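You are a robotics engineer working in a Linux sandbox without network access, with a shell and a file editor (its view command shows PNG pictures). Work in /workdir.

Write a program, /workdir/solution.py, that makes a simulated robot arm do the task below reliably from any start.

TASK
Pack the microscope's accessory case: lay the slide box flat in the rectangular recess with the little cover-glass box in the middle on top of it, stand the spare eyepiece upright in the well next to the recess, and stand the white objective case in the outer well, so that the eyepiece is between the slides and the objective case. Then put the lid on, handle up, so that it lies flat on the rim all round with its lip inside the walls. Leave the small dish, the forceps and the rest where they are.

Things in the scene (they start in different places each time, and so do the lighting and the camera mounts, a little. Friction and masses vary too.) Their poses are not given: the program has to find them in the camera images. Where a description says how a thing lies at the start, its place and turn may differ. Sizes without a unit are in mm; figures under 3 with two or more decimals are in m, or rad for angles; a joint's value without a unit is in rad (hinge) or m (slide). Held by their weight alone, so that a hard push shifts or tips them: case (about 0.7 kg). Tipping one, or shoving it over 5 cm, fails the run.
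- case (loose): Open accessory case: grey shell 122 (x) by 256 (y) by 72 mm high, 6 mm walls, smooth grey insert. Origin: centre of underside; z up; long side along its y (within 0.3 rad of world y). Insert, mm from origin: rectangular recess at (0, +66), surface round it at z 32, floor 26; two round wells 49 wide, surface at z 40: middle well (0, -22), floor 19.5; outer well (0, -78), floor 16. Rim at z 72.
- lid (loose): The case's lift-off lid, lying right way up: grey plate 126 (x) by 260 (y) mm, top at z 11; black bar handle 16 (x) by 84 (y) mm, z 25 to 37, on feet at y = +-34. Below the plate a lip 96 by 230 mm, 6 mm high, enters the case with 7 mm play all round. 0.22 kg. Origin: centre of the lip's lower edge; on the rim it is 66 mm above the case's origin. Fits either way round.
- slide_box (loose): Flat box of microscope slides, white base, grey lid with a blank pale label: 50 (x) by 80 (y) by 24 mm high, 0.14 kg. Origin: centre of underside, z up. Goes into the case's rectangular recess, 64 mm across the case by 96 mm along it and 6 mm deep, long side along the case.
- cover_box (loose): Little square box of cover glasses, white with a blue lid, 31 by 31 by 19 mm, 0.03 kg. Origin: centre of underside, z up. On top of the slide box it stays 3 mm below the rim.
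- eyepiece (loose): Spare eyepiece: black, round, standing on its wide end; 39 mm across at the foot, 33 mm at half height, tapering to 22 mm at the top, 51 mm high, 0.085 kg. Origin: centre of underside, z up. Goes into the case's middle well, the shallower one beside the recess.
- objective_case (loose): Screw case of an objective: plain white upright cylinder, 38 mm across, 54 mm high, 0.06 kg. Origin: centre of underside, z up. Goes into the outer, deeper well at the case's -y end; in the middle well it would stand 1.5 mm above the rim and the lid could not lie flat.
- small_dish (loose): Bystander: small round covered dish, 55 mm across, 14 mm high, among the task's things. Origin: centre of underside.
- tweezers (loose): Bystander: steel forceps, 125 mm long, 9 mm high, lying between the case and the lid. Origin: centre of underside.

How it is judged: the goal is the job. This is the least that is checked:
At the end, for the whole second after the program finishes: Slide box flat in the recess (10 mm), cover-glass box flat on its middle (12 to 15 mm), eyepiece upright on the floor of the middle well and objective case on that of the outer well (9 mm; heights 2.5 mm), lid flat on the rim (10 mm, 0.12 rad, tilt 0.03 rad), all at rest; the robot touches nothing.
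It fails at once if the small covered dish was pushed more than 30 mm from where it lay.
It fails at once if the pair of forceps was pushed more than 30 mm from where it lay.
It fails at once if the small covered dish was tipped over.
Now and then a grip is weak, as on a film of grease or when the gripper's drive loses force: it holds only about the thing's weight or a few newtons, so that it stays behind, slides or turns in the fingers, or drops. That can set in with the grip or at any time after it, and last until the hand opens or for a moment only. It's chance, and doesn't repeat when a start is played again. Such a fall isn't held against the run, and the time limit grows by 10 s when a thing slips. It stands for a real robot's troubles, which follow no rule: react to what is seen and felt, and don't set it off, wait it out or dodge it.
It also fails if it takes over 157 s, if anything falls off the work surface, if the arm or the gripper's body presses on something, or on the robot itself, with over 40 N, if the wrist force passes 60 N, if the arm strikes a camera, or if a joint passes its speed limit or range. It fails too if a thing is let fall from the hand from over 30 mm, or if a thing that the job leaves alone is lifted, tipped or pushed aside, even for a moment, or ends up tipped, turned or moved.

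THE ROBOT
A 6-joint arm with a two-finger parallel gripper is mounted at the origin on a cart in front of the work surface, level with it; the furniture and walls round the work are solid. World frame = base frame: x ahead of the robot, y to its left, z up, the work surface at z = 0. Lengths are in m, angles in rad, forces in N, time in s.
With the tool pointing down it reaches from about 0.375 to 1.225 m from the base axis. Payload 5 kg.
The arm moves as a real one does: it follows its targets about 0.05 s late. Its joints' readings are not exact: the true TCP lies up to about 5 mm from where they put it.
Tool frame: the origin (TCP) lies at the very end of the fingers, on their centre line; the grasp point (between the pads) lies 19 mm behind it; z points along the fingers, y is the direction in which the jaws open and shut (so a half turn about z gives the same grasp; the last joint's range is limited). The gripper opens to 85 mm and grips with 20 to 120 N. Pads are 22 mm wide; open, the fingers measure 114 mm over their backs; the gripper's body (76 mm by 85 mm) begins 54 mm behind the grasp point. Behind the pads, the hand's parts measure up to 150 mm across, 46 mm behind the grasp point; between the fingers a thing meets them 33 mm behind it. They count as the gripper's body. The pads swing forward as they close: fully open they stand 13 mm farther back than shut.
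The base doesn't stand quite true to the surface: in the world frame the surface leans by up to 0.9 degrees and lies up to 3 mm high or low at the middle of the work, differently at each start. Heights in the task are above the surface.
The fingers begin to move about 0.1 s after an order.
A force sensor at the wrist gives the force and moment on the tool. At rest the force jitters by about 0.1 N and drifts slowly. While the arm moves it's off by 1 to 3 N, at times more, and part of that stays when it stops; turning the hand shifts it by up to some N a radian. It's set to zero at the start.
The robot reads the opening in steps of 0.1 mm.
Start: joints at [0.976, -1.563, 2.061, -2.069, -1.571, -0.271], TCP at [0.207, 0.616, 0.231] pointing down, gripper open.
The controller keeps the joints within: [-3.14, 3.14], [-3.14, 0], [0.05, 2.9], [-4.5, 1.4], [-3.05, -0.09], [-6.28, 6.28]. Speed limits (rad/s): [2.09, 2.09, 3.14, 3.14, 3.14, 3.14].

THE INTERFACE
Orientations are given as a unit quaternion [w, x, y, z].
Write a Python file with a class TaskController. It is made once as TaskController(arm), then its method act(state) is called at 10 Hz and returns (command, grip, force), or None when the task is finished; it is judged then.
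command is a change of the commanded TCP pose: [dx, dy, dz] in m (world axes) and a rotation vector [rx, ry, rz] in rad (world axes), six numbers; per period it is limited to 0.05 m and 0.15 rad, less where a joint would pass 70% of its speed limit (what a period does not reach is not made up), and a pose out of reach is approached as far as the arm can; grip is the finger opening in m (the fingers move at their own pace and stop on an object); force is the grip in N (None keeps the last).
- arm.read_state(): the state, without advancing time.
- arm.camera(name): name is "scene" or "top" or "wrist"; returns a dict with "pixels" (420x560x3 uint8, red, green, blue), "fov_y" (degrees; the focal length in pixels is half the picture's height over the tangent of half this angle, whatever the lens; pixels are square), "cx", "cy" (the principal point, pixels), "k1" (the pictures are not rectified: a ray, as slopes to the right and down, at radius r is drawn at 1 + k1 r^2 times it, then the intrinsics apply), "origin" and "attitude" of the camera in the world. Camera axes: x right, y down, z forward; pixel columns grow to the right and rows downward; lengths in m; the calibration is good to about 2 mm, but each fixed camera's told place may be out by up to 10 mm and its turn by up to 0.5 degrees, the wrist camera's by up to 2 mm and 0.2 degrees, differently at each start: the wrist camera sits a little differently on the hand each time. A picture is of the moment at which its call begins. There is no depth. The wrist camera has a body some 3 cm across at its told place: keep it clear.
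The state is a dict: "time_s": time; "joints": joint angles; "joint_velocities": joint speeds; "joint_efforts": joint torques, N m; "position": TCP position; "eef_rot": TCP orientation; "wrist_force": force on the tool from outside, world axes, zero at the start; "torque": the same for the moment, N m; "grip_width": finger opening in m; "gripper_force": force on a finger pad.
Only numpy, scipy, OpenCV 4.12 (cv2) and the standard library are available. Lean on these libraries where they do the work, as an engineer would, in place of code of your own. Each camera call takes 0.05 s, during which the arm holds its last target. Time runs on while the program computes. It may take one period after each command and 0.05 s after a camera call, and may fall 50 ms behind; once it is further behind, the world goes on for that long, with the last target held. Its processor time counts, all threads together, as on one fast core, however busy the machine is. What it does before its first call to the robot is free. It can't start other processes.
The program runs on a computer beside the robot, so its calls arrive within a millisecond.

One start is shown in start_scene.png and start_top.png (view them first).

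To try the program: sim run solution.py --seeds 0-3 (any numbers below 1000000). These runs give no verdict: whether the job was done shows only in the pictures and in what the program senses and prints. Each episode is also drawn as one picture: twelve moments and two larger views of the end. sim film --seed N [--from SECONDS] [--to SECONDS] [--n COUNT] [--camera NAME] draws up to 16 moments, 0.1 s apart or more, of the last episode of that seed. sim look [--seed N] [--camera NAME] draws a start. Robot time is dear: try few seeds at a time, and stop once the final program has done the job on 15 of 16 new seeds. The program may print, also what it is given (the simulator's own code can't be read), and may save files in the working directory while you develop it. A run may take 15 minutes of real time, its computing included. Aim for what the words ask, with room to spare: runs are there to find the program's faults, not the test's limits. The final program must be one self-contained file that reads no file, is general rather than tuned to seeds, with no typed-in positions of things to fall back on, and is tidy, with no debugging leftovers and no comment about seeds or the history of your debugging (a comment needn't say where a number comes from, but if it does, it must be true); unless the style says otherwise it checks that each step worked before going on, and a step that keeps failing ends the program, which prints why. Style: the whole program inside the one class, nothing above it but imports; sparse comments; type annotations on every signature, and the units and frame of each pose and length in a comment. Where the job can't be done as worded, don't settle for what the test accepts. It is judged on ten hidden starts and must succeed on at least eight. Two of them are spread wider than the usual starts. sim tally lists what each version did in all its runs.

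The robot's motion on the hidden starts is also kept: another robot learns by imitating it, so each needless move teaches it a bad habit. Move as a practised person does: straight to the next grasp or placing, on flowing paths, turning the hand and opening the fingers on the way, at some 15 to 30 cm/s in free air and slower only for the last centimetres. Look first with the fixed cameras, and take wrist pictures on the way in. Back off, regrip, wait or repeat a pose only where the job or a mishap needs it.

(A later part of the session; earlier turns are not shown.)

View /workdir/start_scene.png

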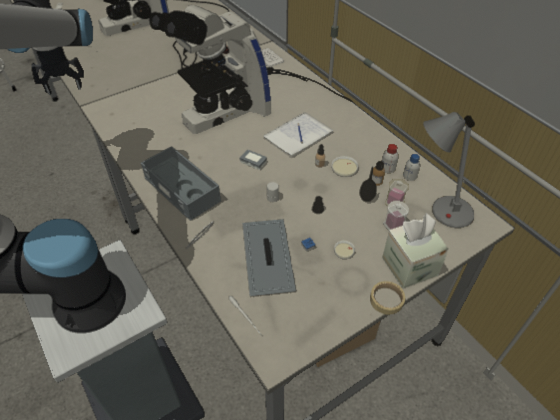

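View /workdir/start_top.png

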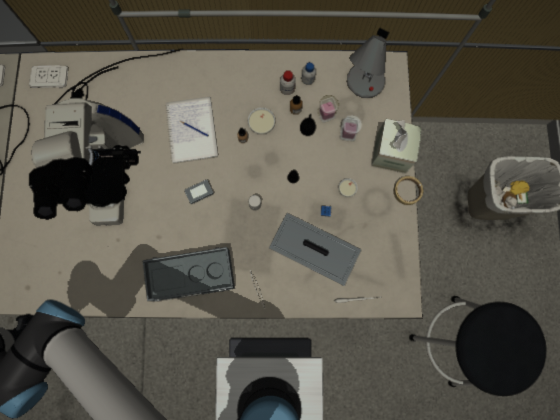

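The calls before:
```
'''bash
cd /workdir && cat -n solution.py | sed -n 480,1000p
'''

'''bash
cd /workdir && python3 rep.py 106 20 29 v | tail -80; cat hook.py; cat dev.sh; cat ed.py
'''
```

```text
   480	        """Takes back whatever part of a descent the arm has not made yet."""
   481	        self.speed = 0.0
   482	        return self.step(np.r_[self.stance[:2], max(self.stance[2], self.state["position"][2] + lift), self.stance[3:]])
   483	
   484	    def pushed(self) -> float:
   485	        """How much the upward force on the hand has just risen."""
   486	        return self.forces[-1][2] - np.median(np.array(self.forces)[:-1, 2])
   487	
   488	    def touch_down(self, name: str, height: float) -> Iterator[np.ndarray]:
   489	        """Creeps down to contact, but not far below the world height at which the TCP should find it."""
   490	        while self.pushed() < 2.5 and self.stance[2] > height - 0.006:
   491	            self.feel(name)
   492	            yield self.step(self.stance - (0, 0, self.CREEP * self.PERIOD, 0, 0))
   493	
   494	    def grip(self, narrowest: float, widest: float) -> Iterator[np.ndarray]:
   495	        self.narrowest = narrowest
   496	        for _ in range(3):
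   497	            self.opening, self.gripped = 0.0, np.inf
   498	            for tick in range(15):
   499	                yield self.step(self.stance)
   500	                before, self.gripped = self.gripped, self.state["grip_width"]
   501	                if tick > 1 and before - self.gripped < 0.0005:
   502	                    break
   503	            if not narrowest < self.gripped < widest:
   504	                raise self.Mishap(f"the fingers shut to {self.gripped * 1000:.0f} mm")
   505	            if self.state["gripper_force"] > 0.4 * self.GRIP_FORCE:
   506	                return
   507	            yield from self.release()
   508	        raise self.Mishap("the grip stays weak")
   509	
   510	    def feel(self, name: str) -> None:
   511	        """Keeps track of the carried thing, and notices when it has gone."""
   512	        width = self.state["grip_width"]
   513	        if width < self.narrowest:
   514	            self.poses[name][:2, 3] = (self.target @ self.held)[:2, 3]  # it flies on with the hand
   515	            raise self.Mishap("it slipped out of the fingers")
   516	        if name == "eyepiece" and width < self.gripped - 0.0005:  # the fingers close as it slides down its taper
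   517	            self.held[:3, 3] -= self.held[:3, 2] * (self.gripped - width) / self.TAPER
   518	            self.gripped = width
   519	        self.poses[name] = self.tool_pose(self.state) @ self.held
   520	
   521	    def release(self) -> Iterator[np.ndarray]:
   522	        self.opening = self.opening or min(max(self.gripped, 0.027) + 0.011, 0.085)
   523	        yield self.halt()
   524	        for _ in range(10):
   525	            if not self.narrowest < self.state["grip_width"] < self.opening - 0.003:
   526	                return
   527	            yield self.step(self.stance)
   528	
   529	    # ---- where things are
   530	
   531	    def survey(self) -> None:
   532	        """Finds everything with the top camera, and the wrist camera's true place from the pads."""
   533	        top = self.view(self.arm.camera("top"))
   534	        self.align_camera(self.wrist_view())
   535	        grid, free = self.bench, self.work_area
   536	        taken = np.zeros(top.blind.shape, np.uint8)
   537	        for name, (height, turns, least, terms) in self.LOOKS.items():
   538	            col, row = self.pixel(top, grid + (0, 0, height))
   539	            scores = self.match(terms, self.cues(top, grid + (0, 0, height), free), turns) * (free & (taken[row, col] == 0))
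   540	            turn, row, col = np.unravel_index(scores.argmax(), scores.shape)
   541	            if scores.max() < least:
   542	                raise self.Mishap(f"the top camera does not show the {name}")
   543	            pose = self.frame(grid[row, col], (0, 0, turns[turn]))
   544	            if name not in self.ROUND:
   545	                pose = self.search(name, pose, top, (0.007, 0.007), np.arange(0, 1.5, 0.15) if name == "cover box" else (-0.06, 0, 0.06))
   546	                pose = self.fit(name, pose, [top], (0.005, 0.005, 0, 0, 0, 0.1), spans=(2, 1.5, 1.5))[0]
   547	            self.poses[name], self.rough[name] = pose, pose[:3, 3].copy()
   548	            self.cover(top, taken, pose, [self.bulk[name]])
   549	        col, row = self.pixel(top, grid)
   550	        odd = (cv2.dilate(self.cues(top, grid, free)["odd"], np.ones((2, 2))) > 0.5) & (taken[row, col] == 0)
   551	        self.clutter = grid[::2, ::2][odd[::2, ::2]] + (0, 0, 0.012)
   552	
   553	    def align_camera(self, view: SimpleNamespace) -> None:
   554	        half, tip = self.pad_tip(self.state["grip_width"])
   555	        self.solids["pads"] = [self.prism((22, 7), tip - 37.5, tip, (0, side * (half + 3.5))) for side in (-1, 1)]
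   556	        view.blind[:] = 0
   557	        axes = view.hand[:3, :3]
   558	        pads, quality = self.fit("pads", view.hand, [view], (0.002, 0.002, 0.001, 0, 0, 0), axes, (7, 5, 3, 2, 2))
   559	        if quality > 0.4:
   560	            self.mount = (view.hand[:3, 3] - pads[:3, 3]) @ axes
   561	
   562	    def ground(self, at: np.ndarray) -> float:
   563	        """World height of the bench: a plane through the things measured so far, drawn towards level."""
   564	        seen = np.reshape(list(self.fixes.values()), (-1, 3))
   565	        rows = np.r_[np.c_[seen[:, :2] - (0.55, 0), np.ones(len(seen))], np.diag([0.15, 0.15, 0.4])]
   566	        plane = np.linalg.lstsq(rows, np.r_[seen[:, 2], 0, 0, 0], rcond=None)[0]
   567	        return float(plane @ (at[0] - 0.55, at[1], 1))
   568	
   569	    def floor(self, at: np.ndarray) -> float:
   570	        """World height of the bench, or of the insert or the lid, at a world place."""
   571	        if self.over("case", at):
   572	            by_wells = self.apply(np.linalg.inv(self.poses["case"]), at)[1] < 0.01
   573	            return self.poses["case"][2, 3] + (0.040 if by_wells else 0.032)
   574	        return self.ground(at) + 0.011 * ("lid" not in self.moved and self.over("lid", at))
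   575	
   576	    def top_error(self) -> np.ndarray:
   577	        """World shift from where the top camera saw things to where the wrist camera found them."""
   578	        return sum(((self.fixes[name] - self.rough[name]) / len(self.fixes) for name in self.fixes), np.zeros(3))
   579	
   580	    def expected(self, name: str) -> np.ndarray:
   581	        pose = self.poses[name].copy()
   582	        if name not in self.fixes and name not in self.moved:
   583	            pose[:3, 3] = self.rough[name] + self.top_error()
   584	            pose[2, 3] = self.ground(pose[:3, 3])
   585	        return pose
   586	
   587	    def locate(self, name: str, view: SimpleNamespace, earlier: list[SimpleNamespace]) -> bool:
   588	        """Refines a resting thing's pose from a wrist view together with the earlier one that showed it."""
   589	        strayed = name in self.moved
   590	        spin = 0 if name in self.ROUND and self.poses[name][2, 2] > 0.98 else 0.1
   591	        rock = 0.03 * (strayed and self.over("case", self.poses[name][:3, 3]))
   592	        slack = (0.01, 0.01, 0.001 if strayed and not rock else 0.004, rock, rock, spin)
   593	        for views in ([earlier + [view]] if earlier else []) + [[view]]:
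   594	            pose = self.poses[name]
   595	            if len(views) == 1:
   596	                reach = 0.012 if strayed else 0.03
   597	                pose = self.search(name, pose, view, (reach, reach), (0, -0.12, 0.12) if name == "cover box" or strayed else (0,))
   598	            pose, quality = self.fit(name, pose, views, slack)
   599	            if quality > 0.45:
   600	                earlier[:] = views
   601	                self.poses[name] = pose
   602	                if not strayed:
   603	                    self.fixes[name] = pose[:3, 3].copy()
   604	                return True
   605	        return False
   606	
   607	    def track_case(self, view: SimpleNamespace) -> bool:
   608	        """Refines the case's pose from this and the last few wrist views of it."""
   609	        for name in self.moved:
   610	            self.hide(view, self.poses[name], [self.bulk[name]])
   611	        if len(self.outline("case", self.poses["case"], view)[0]) < 70:
   612	            return False
   613	        for views in ([self.case_views[-3:] + [view]] if self.case_views else []) + [[view]]:
   614	            pose = self.poses["case"]
   615	            if len(views) == 1:
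   616	                pose = self.search("case", pose, view, (0.015, 0.015))
   617	            lean = 0.002 if len(views) > 2 else 0
   618	            pose, quality = self.fit("case", pose, views, (0.003, 0.003, 0.003, lean, lean, 0.01))
   619	            if quality > 0.3:
   620	                self.case_views, self.poses["case"], self.fixes["case"] = views, pose, pose[:3, 3].copy()
   621	                return True
   622	        return False
   623	
   624	    def blobs(self, name: str, view: SimpleNamespace) -> list[np.ndarray]:
   625	        """World places where a view shows something new on the bench, or the thing's own blob anywhere."""
   626	        grid = self.bench + (0, 0, self.ground(self.stance) + 0.025)
   627	        unseen = np.pad(view.blind[1:-1, 1:-1], 1, constant_values=1)
   628	        col, row = self.pixel(view, grid)
   629	        seen = unseen[row, col] == 0
   630	        furniture = np.zeros_like(unseen)
   631	        for other in self.poses.keys() - {name}:
   632	            large = other in ("case", "lid", "slide box")
   633	            self.cover(view, furniture if large else unseen, self.expected(other), [self.bulk[other]])
   634	        bare = seen & (furniture[row, col] == 0)
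   635	        cues = {cue: values * seen for cue, values in self.cues(view, grid, bare if bare.any() else seen).items()}
   636	        known = np.uint8(unseen[row, col] > 0)
   637	        cells = ((self.clutter + self.top_error() - self.bench[0, 0]) / 0.003).round().astype(int)
   638	        known[cells[:, 1].clip(0, len(known) - 1), cells[:, 0].clip(0, known.shape[1] - 1)] = 1
   639	        free = (cv2.dilate(known, np.ones((5, 5))) == 0) & self.work_area
   640	        cues["new"] = np.float32(cues["grey"] * (bare & free))
   641	        places = []
   642	        for term, least in ((("new", (30,), (130,), 1), 0.35), (self.BLOBS[name], 0.12))[name == "lid":]:
   643	            score = self.match([term], cues, np.arange(0, np.pi, np.pi / 12) if len(term[1]) > 1 else [0]).max(0) * free
   644	            for _ in range(2):
   645	                if score.max() > least:
   646	                    peak = grid.reshape(-1, 3)[score.argmax()]
   647	                    near = np.linalg.norm(grid - peak, axis=-1) < 0.055
   648	                    place = grid[near & (score > 0.7 * score.max())].mean(0)
   649	                    places += [place] * all(np.linalg.norm(place - other) > 0.02 for other in places)
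   650	                    score[near] = 0
   651	        return places
   652	
   653	    def identify(self, name: str, view: SimpleNamespace, places: list[np.ndarray], least: float) -> bool:
   654	        """Tries every way the thing can rest at each of the world places, and keeps the best fit."""
   655	        best = least
   656	        for place in places:
   657	            leaning = [(0, 0.5, 0), (0, 1.0, 0)] if name in self.ROUND and self.over("case", place) else []
   658	            for rest in [(0, 0, 0)] + self.RESTS[name] + leaning:
   659	                pose, quality = self.try_rest(name, view, place, rest)
   660	                if quality > best:
   661	                    best, self.poses[name] = quality, pose
   662	                if best > 0.82:
   663	                    break
   664	            if best > max(least, 0.65):
   665	                break
   666	        if best > least:
   667	            self.moved.add(name)
   668	        return best > least
   669	
   670	    def try_rest(self, name: str, view: SimpleNamespace, place: np.ndarray, rest: Sequence[float]) -> tuple[np.ndarray, float]:
   671	        """The best pose near a world place for one way of resting, and how well it fits."""
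   672	        centre, tilt = self.bulk[name].mean(0), max(rest)
   673	        floor = self.floor(place)
   674	        if self.over("case", place) and (name == "lid" or name in self.ROUND and tilt < 1.2):
   675	            floor = self.seat(name)[2, 3]
   676	        pose = self.frame(place, rest) @ self.frame(-centre)
   677	        pose[2, 3] += floor - self.corners(name, pose)[:, 2].min()
   678	        spins = tilt > 0 or name not in self.ROUND
   679	        turns = np.arange(0, 2 * np.pi if 0 < tilt < 2 else np.pi, 0.04 if name == "lid" else 0.18) if spins else [0]
   680	        pose = self.search(name, pose, view, (0.027, 0.027), turns, pivot=place)
   681	        rock = 0.1 if self.over("case", place, 0.13 if name == "lid" else 0.03) else 0.005
   682	        slack = (0.01, 0.01, 0.001 + 0.1 * rock, rock, rock, 0.1 * spins)
   683	        pose, quality = self.fit(name, pose, [view], slack, spans=(6, 5, 4, 3, 2, 2))
   684	        open_view = SimpleNamespace(**{**vars(view), "blind": np.zeros_like(view.blind)})
   685	        at = self.project(view, self.corners(name, pose))
   686	        cut_off = name != "lid" and not np.all((at > 0) & (at < view.blind.shape[::-1]))
   687	        if cut_off or len(self.outline(name, pose, view)[0]) < max(30, 0.6 * len(self.outline(name, pose, open_view)[0])):
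   688	            return pose, 0.0
   689	        if abs(pose[2, 2]) < 0.35 and name != "eyepiece" and self.topness(name, pose, view) < 0:
   690	            middle = self.apply(pose, centre)
   691	            pose = self.frame(middle, (0, 0, np.pi)) @ self.frame(-middle) @ pose
   692	        if name == "cover box" and (self.tints(name, pose, view, [0.0165])[0] > 0.3) != (tilt < 2):
   693	            quality /= 2
   694	        return pose, quality * (1 if not tilt else 0.95 if name in self.ROUND else 0.87)
   695	
   696	    def topness(self, name: str, pose: np.ndarray, view: SimpleNamespace) -> float:
   697	        """Positive if a thing on its side has its top where the pose says, negative if at the other end."""
   698	        if name != "objective case":  # a box's lid is bluer than its base
   699	            return float(np.diff(self.tints(name, pose, view, np.array([0.15, 0.87]) * self.bulk[name][-1, 2]))[0])
   700	        eye = self.apply(np.linalg.inv(pose), view.origin)
   701	        height, angle = np.meshgrid(np.linspace(0, 0.054, 109), np.arctan2(eye[1], eye[0]) + np.linspace(-1.1, 1.1, 45))
   702	        wall = self.apply(pose, np.dstack([0.019 * np.cos(angle), 0.019 * np.sin(angle), height]))
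   703	        skin = np.log(cv2.remap(view.pixels, self.project(view, wall).astype(np.float32), None, cv2.INTER_LINEAR) + np.float32(8))
   704	        # Its blue print is near the top, and its seam is a little below the middle.
< truncated lines 226-280 >
...array([[1 / 3, 1 / 3, 1 / 3], [-1, 0, 1]], np.float32)
   760	        slopes = [cv2.transform(cv2.Sobel(image, -1, dx, 1 - dx, scale=1 / 8) / level, mix) for dx in (1, 0)]
   761	        return SimpleNamespace(
   762	            pixels=shot["pixels"], trust=1.0, slopes=cv2.merge(slopes), blind=np.zeros(image.shape[:2], np.uint8),
   763	            origin=np.array(shot["origin"]), axes=Rotation.from_quat(shot["attitude"], scalar_first=True).as_matrix(),
   764	            focal=len(image) / 2 / np.tan(np.radians(shot["fov_y"]) / 2), k1=shot["k1"],
   765	            centre=np.array([shot["cx"], shot["cy"]]))
   766	
   767	    @staticmethod
   768	    def project(view: SimpleNamespace, points: np.ndarray) -> np.ndarray:
   769	        """World points to pixel (column, row)."""
   770	        local = (points - view.origin) @ view.axes
   771	        slope = local[..., :2] / np.maximum(local[..., 2:], 0.01)
   772	        spread = np.minimum(slope[..., :1] ** 2 + slope[..., 1:] ** 2, 2.0)
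   773	        return slope * (1 + view.k1 * spread) * view.focal + view.centre
   774	
   775	    def pixel(self, view: SimpleNamespace, points: np.ndarray) -> np.ndarray:
   776	        at = np.clip(self.project(view, points).round().astype(int), 0, np.array(view.blind.shape[::-1]) - 1)
   777	        return np.moveaxis(at, -1, 0)
   778	
   779	    def cover(self, view: SimpleNamespace, mask: np.ndarray, pose: np.ndarray, parts: list[np.ndarray]) -> None:
   780	        for part in parts:
   781	            hull = cv2.convexHull(self.project(view, self.apply(pose, part)).round().astype(np.int32))
   782	            cv2.fillConvexPoly(mask, hull, 1)
   783	            cv2.polylines(mask, [hull], True, 1, 6)
   784	
   785	    def hide(self, view: SimpleNamespace, pose: np.ndarray, parts: list[np.ndarray]) -> None:
   786	        self.cover(view, view.blind, pose, parts)
   787	
   788	    def cues(self, view: SimpleNamespace, grid: np.ndarray, seen: np.ndarray) -> dict[str, np.ndarray]:
   789	        """Colour cues at a grid of world points, relative to the beige bench, so that shadows hardly count."""
   790	        def ramp(values: np.ndarray, low: float, high: float) -> np.ndarray:
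   791	            return np.clip((values - low) / (high - low), 0, 1)
   792	
   793	        colour = cv2.remap(view.pixels, self.project(view, grid).astype(np.float32), None, cv2.INTER_LINEAR)
   794	        colour = np.log(colour.astype(np.float32) + 8)
   795	        colour -= np.median(colour[seen][::7], axis=0)
   796	        light, tint = colour.mean(2), colour[..., 2] - colour[..., 0]
   797	        blue = ramp(tint, 0.35, 0.6) * ramp(colour[..., 2], -1, -0.6)
   798	        dark = ramp(-light, 0.7, 1.1) * (1 - blue)
   799	        return {"blue": blue, "dark": dark, "grey": np.maximum(ramp(tint, 0.02, 0.07), dark),
   800	                "light": np.clip(light, -2.2, 0.5), "tint": tint * (1 - 0.7 * dark),
   801	                "white": ramp(tint, 0.02, 0.06) * ramp(light, -0.2, 0),
   802	                "odd": np.maximum(np.maximum(ramp(abs(tint), 0.03, 0.09), ramp(light, 0.08, 0.2)), dark)}
   803	
   804	    def match(self, terms: list[tuple], cues: dict[str, np.ndarray], turns: Sequence[float]) -> np.ndarray:
   805	        """For each turn, how much every cell of a 3 mm grid looks like the thing's middle."""
   806	        scores = np.zeros((len(turns), *cues["light"].shape), np.float32)
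   807	        for cue, inner, outer, sign in terms:
   808	            cells = int(np.linalg.norm(outer) / 6) + 1
   809	            y, x = np.mgrid[-cells:cells + 1, -cells:cells + 1] * 3.0
   810	            for score, turn in zip(scores, turns):
   811	                u, v = x * np.cos(turn) + y * np.sin(turn), y * np.cos(turn) - x * np.sin(turn)
   812	                inside, around = (np.clip(0.5 - (np.hypot(u, v) - size[0] / 2 if len(size) == 1 else np.maximum(
   813	                    abs(u) - size[0] / 2, abs(v) - size[1] / 2)) / 3, 0, 1) for size in (inner, outer))
   814	                kernel = inside / inside.sum() - (around - inside) / (around - inside).sum()
   815	                score += sign * cv2.filter2D(cues[cue], -1, kernel.astype(np.float32))
   816	        return scores
   817	
   818	    def outline(self, name: str, pose: np.ndarray, view: SimpleNamespace) -> tuple[np.ndarray, np.ndarray]:
   819	        """World points along the thing's visible edges, and the edges' outward normals in the picture."""
   820	        solids, marks = self.solids[name], self.marks.get(name, [])
   821	        if name in ("slide box", "cover box") and pose[2, 2] < 0.5:
   822	            solids, marks = solids + [self.bulk[name] * (0.96, 0.96, 0.75)], solids if pose[2, 2] > -0.7 else []
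   823	        elif (view.origin - pose[:3, 3]) @ pose[:3, 2] < 0.06:
   824	            marks = []
   825	        parts = [self.apply(pose, part) for part in solids + marks]
   826	        flats = [self.project(view, part).astype(np.float32) for part in parts]
   827	        hulls = [cv2.convexHull(flat, returnPoints=False).ravel() for flat in flats]
   828	        found = []
   829	        for i, (part, flat, hull) in enumerate(zip(parts, flats, hulls)):
   830	            after = np.roll(hull, -1)
   831	            sides = flat[after] - flat[hull]
   832	            length = np.linalg.norm(sides, axis=1) + 1e-6
   833	            count = np.ceil(length / np.clip(length.sum() / 60, 4, 12)).astype(int)
   834	            side = np.repeat(np.arange(len(hull)), count)
   835	            share = (np.arange(len(side)) - (count.cumsum() - count)[side] + 0.5) / count[side]
   836	            points = part[hull][side] + share[:, None] * (part[after] - part[hull])[side]
   837	            at = self.project(view, points)
   838	            col, row = self.pixel(view, points)
   839	            keep = (view.blind[row, col] == 0) & np.all((at > 5) & (at < np.array(view.blind.shape[::-1]) - 6), axis=1)
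   840	            if i < len(solids):
   841	                for j in set(range(len(solids))) - {i}:
   842	                    keep &= [cv2.pointPolygonTest(flats[j][hulls[j]], p, False) < 0 for p in at.tolist()]
   843	            elif name == "case":
   844	                rise = (pose[2, 3] + 0.071 - points[:, 2:]) / (view.origin[2] - points[:, 2:])
   845	                at_rim = self.apply(np.linalg.inv(pose), points + rise * (view.origin - points))
   846	                keep &= np.all(abs(at_rim[:, :2]) < (0.054, 0.121), axis=1)
   847	            found.append(np.c_[points, (sides[:, ::-1] * (1, -1) / length[:, None])[side]][keep])
   848	        found = np.vstack(found)
   849	        return found[:, :3], found[:, 3:]
   850	
   851	    @staticmethod
   852	    def strength(view: SimpleNamespace, at: np.ndarray, normals: np.ndarray, along: Sequence[int] = (0,)) -> np.ndarray:
   853	        """How strong an edge (0 to 1) lies across each normal, at that normal's row of pixel positions."""
   854	        normals = normals[:, None].astype(np.float32)
   855	        places = (at + shift * normals[..., ::-1] * (1, -1) for shift in along)
   856	        slopes = sum(cv2.remap(view.slopes, place.astype(np.float32), None, cv2.INTER_LINEAR) for place in places)
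   857	        across = abs(slopes[..., :2] * normals[..., :1] + slopes[..., 2:] * normals[..., 1:]) / len(along)
   858	        return (across / (across + np.float32((0.05, 0.03)))) @ np.float32((0.45, 0.55))
   859	
   860	    def search(self, name: str, pose: np.ndarray, view: SimpleNamespace, reach: Sequence[float],
   861	               turns: Sequence[float] = (0,), axes: np.ndarray = np.eye(3), pivot: np.ndarray | None = None) -> np.ndarray:
   862	        """The shift along the first two axes and turn about the third that put most of the outline on edges."""
   863	        spacing = 2.2 * np.linalg.norm(pose[:3, 3] - view.origin) / view.focal
   864	        lines = [np.arange(-steps, steps + 1) * spacing for steps in np.ceil(np.divide(reach, spacing))]
   865	        shifts = np.stack(np.meshgrid(*lines, [0]), -1).reshape(-1, 3) @ axes.T
   866	        best, most, pivot = pose, 0.0, pose[:3, 3] if pivot is None else pivot
   867	        for turn in turns:
   868	            trial = self.frame(pivot, axes[:, 2] * turn) @ self.frame(-pivot) @ pose
   869	            points, normals = self.outline(name, trial, view)
   870	            if len(points) < 12:
   871	                continue
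   872	            skip = len(points) // 70 + 1
   873	            score = self.strength(view, self.project(view, points[::skip, None] + shifts), normals[::skip]).mean(0)
   874	            trial[:3, 3] += shifts[score.argmax()]
   875	            if score.max() > most:
   876	                best, most = trial, score.max()
   877	        return best
   878	
   879	    def edge_misses(self, view: SimpleNamespace, at: np.ndarray, normals: np.ndarray,
   880	                    span: float) -> tuple[np.ndarray, np.ndarray]:
   881	        """Pixels from each outline point to the best edge along its normal, and that edge's weight."""
   882	        offsets = np.arange(-span - 1, span + 1.1, 0.5)
   883	        profile = self.strength(view, at[:, None] + normals[:, None] * offsets[:, None], normals, (-2, 0, 2))
   884	        inner = profile[:, 1:-1]
   885	        merit = inner * ((inner >= profile[:, :-2]) & (inner > profile[:, 2:])) * np.exp(-0.5 * (offsets[1:-1] / span) ** 2)
   886	        pick = merit.argmax(1) + 1
   887	        before, peak, after = (profile[np.arange(len(pick)), pick + k] for k in (-1, 0, 1))
   888	        fraction = np.clip(0.25 * (after - before) / (abs(2 * peak - before - after) + 1e-6), -0.25, 0.25)
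   889	        return offsets[pick] + fraction, np.clip((peak - 0.15) / 0.3, 0, 1) * (merit.max(1) > 0)
   890	
   891	    def fit(self, name: str, pose: np.ndarray, views: list[SimpleNamespace], slack: Sequence[float],
   892	            axes: np.ndarray = np.eye(3), spans: Sequence[float] = (6, 4, 2.5, 2)) -> tuple[np.ndarray, float]:
   893	        """Pulls the outline onto the views' edges; returns the pose and the share on edges in the last view.
   894	
   895	        slack is how far the pose may be out along and about the given axes; spans are in pixels.
   896	        A seventh unknown swells the outline, so that depth rests on parallax more than on size.
   897	        """
   898	        stiffness = np.r_[np.maximum(slack, 1e-5), 0.6] ** -2.0
   899	        pose, total, quality = pose.copy(), np.zeros(7), 0.0
   900	        for span in spans:
   901	            rows, misses, weights = [], [], []
   902	            for view in views:
   903	                points, normals = self.outline(name, pose, view)
   904	                if len(points) < 12:
   905	                    return pose, 0.0
   906	                at = self.project(view, points)
   907	                miss, weight = self.edge_misses(view, at, normals, span)
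   908	                moved = self.project(view, points[:, None] + 1e-4 * np.eye(3)) - at[:, None]
   909	                pull = np.sum(moved * normals[:, None], axis=-1) / 1e-4
   910	                rows.append(np.c_[pull @ axes, np.cross(points - pose[:3, 3], pull) @ axes, np.ones(len(at))])
   911	                misses.append(miss)
   912	                weights.append(weight * view.trust)
   913	                quality = float(np.mean(weight * (abs(miss) < 1.3)))
   914	            rows, misses, weights = np.vstack(rows), np.concatenate(misses), np.concatenate(weights)
   915	            change = np.zeros(7)
   916	            for _ in range(4):
   917	                trusted = rows.T * 0.3 * weights / (1 + ((misses - rows @ change) / (0.35 * span)) ** 2)
   918	                change = np.linalg.solve(trusted @ rows + np.diag(stiffness), trusted @ misses - stiffness * total)
   919	            total[:6] += change[:6]
   920	            pose[:3, 3] += axes @ change[:3]
   921	            pose[:3, :3] = Rotation.from_rotvec(axes @ change[3:6]).as_matrix() @ pose[:3, :3]
   922	        return pose, quality
   923	
   924	    # ---- geometry
   925	
   926	    @staticmethod
   927	    def prism(size: Sequence[float], low: float, high: float, centre: Sequence[float] = (0, 0)) -> np.ndarray:
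   928	        """Corners in m of an upright box or cylinder given in mm."""
   929	        if len(size) == 1:
   930	            angle = np.linspace(0, 2 * np.pi, 24, endpoint=False)
   931	            ring = np.c_[np.cos(angle), np.sin(angle)] * size[0] * 0.503
   932	        else:
   933	            ring = np.array([[1, 1], [-1, 1], [-1, -1], [1, -1]]) * size / 2
   934	        return np.vstack([np.c_[ring + centre, np.full(len(ring), z)] for z in sorted({low, high})]) / 1000
   935	
   936	    @staticmethod
   937	    def pad_tip(opening: float) -> tuple[float, float]:
   938	        """Tool-frame y and z in mm of a pad's inner tip, which swings back as the fingers open."""
   939	        half = opening * 500
   940	        return half, float(np.sqrt(57.5 ** 2 - (half - 5.7) ** 2) - 57.2)
   941	
   942	    def hand_boxes(self, opening: float) -> list[np.ndarray]:
   943	        """Corners in the tool frame of the pads, knuckles, links, body and camera."""
   944	        half, tip = self.pad_tip(opening)
   945	        finger = [((22, 14), tip - 40, tip, half + 7), ((26, 26), tip - 58, tip - 40, half + 19),
   946	                  ((34, 24), -105, tip - 55, half / 2 + 34)]
   947	        boxes = [self.prism(size, low, high, (0, side * y)) for size, low, high, y in finger for side in (-1, 1)]
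   948	        return boxes + [self.prism((76, 85), -170, -73), self.prism((36, 36), -18, 18) + self.CAMERA]
   949	
   950	    @staticmethod
   951	    def frame(position: Sequence[float], rotation: Sequence[float] = (0, 0, 0)) -> np.ndarray:
   952	        pose = np.eye(4)
   953	        pose[:3, :3], pose[:3, 3] = Rotation.from_rotvec(rotation).as_matrix(), position
   954	        return pose
   955	
   956	    @staticmethod
   957	    def apply(pose: np.ndarray, points: np.ndarray) -> np.ndarray:
   958	        return points @ pose[:3, :3].T + pose[:3, 3]
   959	
   960	    @staticmethod
   961	    def heading(pose: np.ndarray) -> float:
   962	        return float(np.arctan2(pose[1, 0], pose[0, 0]))
   963	
   964	    def tool_pose(self, state: dict[str, Any]) -> np.ndarray:
   965	        return self.frame(state["position"], Rotation.from_quat(state["eef_rot"], scalar_first=True).as_rotvec())
   966	
   967	    def hand_pose(self, stance: np.ndarray) -> np.ndarray:
   968	        return self.frame(stance[:3], Rotation.from_euler("ZYX", (stance[3], stance[4], np.pi)).as_rotvec())
   969	
   970	    @staticmethod
   971	    def stance_of(hand: np.ndarray, near_yaw: float) -> np.ndarray:
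   972	        yaw, pitch, _ = Rotation.from_matrix(hand[:3, :3]).as_euler("ZYX")
   973	        return np.r_[hand[:3, 3], near_yaw + (yaw - near_yaw + np.pi) % (2 * np.pi) - np.pi, pitch]
```

```text
20.07 touch cover box early 0.5 width 30.5
20.57 confirm      cover box      n1 q1.00 at [ 0.3 65.5 50.8] d [ 0.4 -0.5 -0.1] r [-0. -0. -0.]
20.57 track_case   case           n4 q0.51 at [ 436.4 -267.7   -4.4] d [ 0.  -0.1  0.2] r [ 0. -0. -0.]
21.32 locate       eyepiece       n1 q0.90 at [ 570.9 -191.7   -3.9] d [-0.6 -0.3 -0.3] r [ 0. -0. -0.]
21.68 locate       eyepiece       n2 q0.93 at [ 570.6 -191.9   -3.1] d [-0.3 -0.1  0.8] r [ 0. -0. -0.]
24.23 inspect_hold eyepiece       n1 q0.85 at [ 455.6 -275.3   96.4] d [-0.1  0.2  0.4] r [-0.    -0.001  0.   ]
24.23 track_case   case           n4 q0.47 at [ 436.3 -268.1   -4.1] d [-0.1 -0.4  0.4] r [ 0.001  0.    -0.001]
24.48 inspect_hold eyepiece       n1 q0.84 at [ 438.5 -288.2   77.9] d [ 0.  -0.1  0.4] r [ 0.    -0.001  0.   ]
24.48 track_case   case           n4 q0.57 at [ 436.2 -268.8   -3.8] d [-0.1 -0.7  0.3] r [ 0.001  0.    -0.   ]
26.02 touch eyepiece early -1.8 width 27.2
20.07 [ 438.2 -202.2   51.7] cmd z 51.7 yaw -1.60 p -0.00 F [-2.9  0.6 17.8] w 30.5/41 gf 22.1 cpu 0.000
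20.18 [ 438.3 -202.3   51.9] cmd z 51.7 yaw -1.60 p -0.00 F [ 1.7 -3.   4.4] w 30.5/41 gf 20.6 cpu 0.000
20.27 [ 438.  -202.    51.8] cmd z 55.9 yaw -1.60 p -0.00 F [ 0.7 -2.5 -0. ] w 41.3/41 gf 0.0 cpu 0.000
20.38 [ 437.8 -201.8   53.8] cmd z 68.2 yaw -1.60 p -0.00 F [ 1.  -2.6 -0.4] w 41.5/41 gf 0.0 cpu 0.000
20.48 [ 437.7 -201.7   62.1] cmd z 85.3 yaw -1.60 p -0.00 F [ 1.8 -3.2 -0.5] w 41.5/41 gf 0.0 cpu 0.000
20.57 [ 437.8 -201.8   77.2] cmd z 100.2 yaw -1.60 p -0.00 F [ 0.8 -2.  -1.2] w 41.5/44 gf 0.0 cpu 0.079
20.73 [ 438.  -201.7   93.2] cmd z 113.0 yaw -1.60 p -0.00 F [-0.7 -3.1 -1.8] w 41.5/44 gf 0.0 cpu 0.000
20.82 [ 441.  -201.6  107.1] cmd z 122.7 yaw -1.59 p -0.00 F [ 1.7 -1.5 -0.1] w 44.0/44 gf 0.0 cpu 0.000
20.93 [ 449.6 -200.7  118.5] cmd z 129.1 yaw -1.59 p -0.00 F [-1.4 -2.9 -1. ] w 44.0/44 gf 0.0 cpu 0.000
21.02 [ 465.  -199.1  126.5] cmd z 131.4 yaw -1.58 p -0.00 F [-0.7 -2.5 -0.2] w 44.0/44 gf 0.0 cpu 0.000
21.12 [ 486.5 -196.9  130.8] cmd z 130.8 yaw -1.58 p -0.00 F [-0.4 -4.2  0.7] w 44.0/44 gf 0.0 cpu 0.000
21.23 [ 508.7 -194.4  131.4] cmd z 127.6 yaw -1.57 p -0.00 F [ 1.1 -1.7  0. ] w 44.0/44 gf 0.0 cpu 0.000
21.32 [ 527.9 -192.3  129.3] cmd z 121.3 yaw -1.57 p -0.00 F [ 1.  -2.3 -0.9] w 44.0/44 gf 0.0 cpu 0.026
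21.48 [ 545.  -191.5  124.3] cmd z 111.8 yaw -1.57 p 0.00 F [-0.  -2.9 -0.3] w 44.0/44 gf 0.0 cpu 0.000
21.57 [ 559.2 -191.9  116.5] cmd z 99.9 yaw -1.57 p 0.00 F [ 1.1 -1.8 -0.4] w 44.0/44 gf 0.0 cpu 0.000
21.68 [ 567.4 -191.7  105.5] cmd z 87.7 yaw -1.57 p 0.00 F [ 0.7 -3.1  0.8] w 44.0/44 gf 0.0 cpu 0.026
21.82 [ 570.5 -191.7   93.4] cmd z 75.2 yaw -1.57 p 0.00 F [ 0.7 -1.7  0.2] w 44.0/44 gf 0.0 cpu 0.000
21.93 [ 570.7 -191.8   81. ] cmd z 62.6 yaw -1.57 p 0.00 F [ 2.1 -1.8 -0.1] w 44.0/44 gf 0.0 cpu 0.000
22.02 [ 570.7 -191.9   68.3] cmd z 50.2 yaw -1.57 p 0.00 F [ 0.1 -2.9 -0.3] w 44.0/44 gf 0.0 cpu 0.000
22.12 [ 570.7 -191.9   55.8] cmd z 40.6 yaw -1.57 p 0.00 F [-0.5 -2.7 -0.6] w 44.0/44 gf 0.0 cpu 0.000
22.23 [ 570.5 -191.8   44.7] cmd z 34.1 yaw -1.57 p 0.00 F [-0.1 -2.4  0.8] w 44.0/44 gf 0.0 cpu 0.000
22.32 [ 570.5 -191.8   36.8] cmd z 29.8 yaw -1.57 p 0.00 F [ 0.3 -2.5 -0.2] w 44.0/44 gf 0.0 cpu 0.000
22.43 [ 570.5 -191.8   31.5] cmd z 27.9 yaw -1.57 p 0.00 F [ 1.  -2.7  0.3] w 44.0/44 gf 0.0 cpu 0.000
22.52 [ 570.5 -191.8   28.6] cmd z 27.9 yaw -1.57 p 0.00 F [ 0.3 -2.4 -0. ] w 44.0/0 gf 0.0 cpu 0.000
22.62 [ 570.5 -191.8   27.8] cmd z 27.9 yaw -1.57 p 0.00 F [ 0.5 -2.2  0.2] w 44.0/0 gf 0.0 cpu 0.000
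22.73 [ 570.6 -191.9   27.9] cmd z 27.9 yaw -1.57 p 0.00 F [ 0.4 -2.3  0.4] w 30.7/0 gf 0.0 cpu 0.000
22.82 [ 570.7 -191.9   28. ] cmd z 27.9 yaw -1.57 p 0.00 F [-0.2 -2.   3.2] w 27.4/0 gf 19.4 cpu 0.000
22.93 [ 570.7 -191.9   28. ] cmd z 31.6 yaw -1.57 p 0.00 F [-0.2 -2.   3.1] w 27.2/0 gf 19.4 cpu 0.000
23.02 [ 570.5 -191.8   29.7] cmd z 42.3 yaw -1.57 p 0.00 F [ 0.6 -3.  -1.4] w 27.2/0 gf 19.3 cpu 0.000
23.12 [ 570.3 -191.7   36.9] cmd z 60.2 yaw -1.57 p 0.00 F [ 0.7 -2.8 -2. ] w 27.2/0 gf 19.3 cpu 0.000
23.23 [ 570.3 -191.7   51.4] cmd z 83.4 yaw -1.57 p 0.00 F [ 0.5 -2.1 -1.2] w 27.2/0 gf 19.4 cpu 0.001
23.32 [ 570.4 -191.8   72.3] cmd z 101.4 yaw -1.57 p 0.00 F [-1.6 -3.2 -0.9] w 27.2/0 gf 19.4 cpu 0.001
23.43 [ 570.6 -192.1   93.4] cmd z 114.7 yaw -1.57 p -0.00 F [ 1.6 -2.1  0.2] w 27.2/0 gf 19.4 cpu 0.000
23.52 [ 568.3 -193.8  109. ] cmd z 125.1 yaw -1.57 p -0.00 F [ 1.3 -3.  -0.8] w 27.2/0 gf 19.4 cpu 0.000
23.62 [ 560.9 -199.1  120.7] cmd z 132.6 yaw -1.57 p -0.00 F [ 1.2 -3.2 -1.7] w 27.2/0 gf 19.4 cpu 0.001
23.73 [ 547.2 -209.   129.4] cmd z 136.2 yaw -1.58 p -0.00 F [ 0.2 -4.3 -0. ] w 27.2/0 gf 19.4 cpu 0.000
23.82 [ 527.5 -223.6  134.9] cmd z 136.5 yaw -1.59 p -0.00 F [ 1.4 -3.3 -1.2] w 27.2/0 gf 19.4 cpu 0.000
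23.93 [ 505.6 -239.3  136.6] cmd z 134.9 yaw -1.59 p -0.00 F [ 1.2 -4.  -1. ] w 27.2/0 gf 19.4 cpu 0.000
24.02 [ 486.  -253.4  135.7] cmd z 131.2 yaw -1.59 p -0.00 F [ 0.6 -2.  -1.5] w 27.2/0 gf 19.4 cpu 0.000
24.12 [ 469.5 -265.4  133. ] cmd z 125.0 yaw -1.60 p -0.00 F [ 0.3 -3.1 -0.3] w 27.2/0 gf 19.4 cpu 0.000
24.23 [ 455.7 -275.4  127.9] cmd z 116.2 yaw -1.60 p -0.00 F [ 0.7 -4.6 -0.2] w 27.2/0 gf 19.4 cpu 0.053
24.38 [ 445.2 -283.3  120.4] cmd z 104.2 yaw -1.60 p -0.00 F [ 0.5 -1.5 -0.5] w 27.2/0 gf 19.4 cpu 0.000
24.48 [ 438.5 -288.3  109.8] cmd z 91.6 yaw -1.60 p -0.00 F [-0.5 -2.6 -0.4] w 27.2/0 gf 19.4 cpu 0.048
24.62 [ 436.1 -290.4   97.5] cmd z 78.7 yaw -1.60 p -0.00 F [ 1.8 -1.7  0.3] w 27.2/0 gf 19.4 cpu 0.001
24.73 [ 435.7 -290.7   84.6] cmd z 68.5 yaw -1.60 p -0.00 F [ 0.7 -1.1 -0.3] w 27.2/0 gf 19.4 cpu 0.001
24.82 [ 435.6 -290.7   72.9] cmd z 61.6 yaw -1.60 p -0.00 F [-0.5 -2.1 -0.2] w 27.2/0 gf 19.4 cpu 0.000
24.93 [ 435.5 -290.6   64.4] cmd z 57.1 yaw -1.60 p -0.00 F [ 1.3 -2.5 -0.7] w 27.2/0 gf 19.4 cpu 0.000
25.02 [ 435.5 -290.7   58.9] cmd z 54.0 yaw -1.60 p -0.00 F [ 0.9 -2.6 -0.5] w 27.2/0 gf 19.4 cpu 0.000
25.12 [ 435.5 -290.7   55.2] cmd z 52.0 yaw -1.60 p -0.00 F [ 0.8 -1.9 -0.4] w 27.2/0 gf 19.4 cpu 0.000
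25.23 [ 435.5 -290.8   52.7] cmd z 50.7 yaw -1.60 p -0.00 F [ 1.2 -2.9 -0.5] w 27.2/0 gf 19.4 cpu 0.000
25.32 [ 435.5 -290.8   51.1] cmd z 49.6 yaw -1.60 p -0.00 F [ 0.5 -2.7 -1. ] w 27.2/0 gf 19.4 cpu 0.000
25.43 [ 435.5 -290.8   50. ] cmd z 48.9 yaw -1.60 p -0.00 F [ 0.5 -2.8 -1. ] w 27.2/0 gf 19.4 cpu 0.000
25.52 [ 435.5 -290.8   49.1] cmd z 48.2 yaw -1.60 p -0.00 F [ 0.9 -2.9 -0.6] w 27.2/0 gf 19.4 cpu 0.000
25.62 [ 435.5 -290.8   48.4] cmd z 47.5 yaw -1.60 p -0.00 F [ 0.5 -2.5 -0.3] w 27.2/0 gf 19.4 cpu 0.000
25.73 [ 435.5 -290.8   47.7] cmd z 46.8 yaw -1.60 p -0.00 F [ 0.3 -2.4 -0.7] w 27.2/0 gf 19.4 cpu 0.000
25.82 [ 435.6 -290.8   47. ] cmd z 46.1 yaw -1.60 p -0.00 F [ 0.5 -2.2 -0.7] w 27.2/0 gf 19.4 cpu 0.000
25.93 [ 435.6 -290.8   46.3] cmd z 45.4 yaw -1.60 p -0.00 F [ 0.6 -2.3 -0.7] w 27.2/0 gf 19.4 cpu 0.000
26.02 [ 435.7 -291.    45.8] cmd z 45.8 yaw -1.60 p -0.00 F [-1.1 -0.5 10. ] w 27.2/38 gf 21.1 cpu 0.000

import pickle, sys, time as _t
class _Arm:
    def __init__(s,a,o): s.a,s.o=a,o
    def read_state(s): return s.a.read_state()
    def camera(s,n):
        st=s.a.read_state();c=s.a.camera(n);s.o.shots.append((n,c,st));return c
class TaskController(Base):
    def __init__(s,arm):
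        s.shots=[];s.log=[];s.fits=[];s.ev=[];super().__init__(_Arm(arm,s));s.raw=arm
    def view(s,shot):
        v=Base.view(shot);v.idx=len(s.shots)-1;return v
    def fit(s,name,pose,views,*a,**k):
        r=super().fit(name,pose,views,*a,**k)
        s.fits.append(dict(t=s.state['time_s'],by=sys._getframe(1).f_code.co_name,name=name,p0=pose.copy(),p=r[0].copy(),q=r[1],idx=[v.idx for v in views],origin=views[-1].origin,blind=np.packbits(views[-1].blind),hand=getattr(views[-1],'hand',None),case=s.poses.get('case')));return r
    def touch_down(s,*a):
        yield from super().touch_down(*a);e=s.state['position'][2]-a[1];s.ev.append((s.state['time_s'],'touch %s early %.1f width %.1f'%(a[0],e*1000,s.gripped*1000)));return e
    def act(s,st):
        t=_t.process_time()
        try: r=super().act(st)
        except Exception:
            import traceback;traceback.print_exc(file=sys.stdout);r=None
        s.log.append((st,s.stance.copy(),s.opening,_t.process_time()-t))
        if r is None or len(s.log)%50==0:
            n='%06d'%(s.shots[0][1]['origin'][0]*1e6)
            pickle.dump(dict(shots=s.shots,log=s.log,fits=s.fits,ev=s.ev,poses=s.poses),open(f'/workdir/data/r{n}.pkl','wb'))
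            if r is None or len(s.log)==50: print('ID',n)
        return r
#!/bin/bash
# usage: dev.sh seeds [extra hook file]
cd /workdir
(sed 's/^class TaskController:/class Base:/' solution.py; cat hook.py $2) > dev.py
sim run dev.py --seeds $1 > log
awk '/^seed [0-9]+:/{s=$2+0} /ID /{print "mv data/r"$2".pkl data/run"s".pkl"}' log | uniq | sh
grep -v -E "ID |printed:" log | sed 's/(forces smoothed.*limit)//'
import re
s=open('solution.py').read()
def rep(a,b):
    global s
    assert s.count(a)>=1,a
    s=s.replace(a,b)
def fn(name,new):
    global s
    m=re.search(r'    def %s\(.*?(?=\n    (def |@|# ----))'%name,s,re.S);assert m,name
    s=s[:m.start()]+(new.strip('\n')+'\n' if new else '')+s[m.end()+(0 if new else 1):]
def save(): open('solution.py','w').write(s)
```

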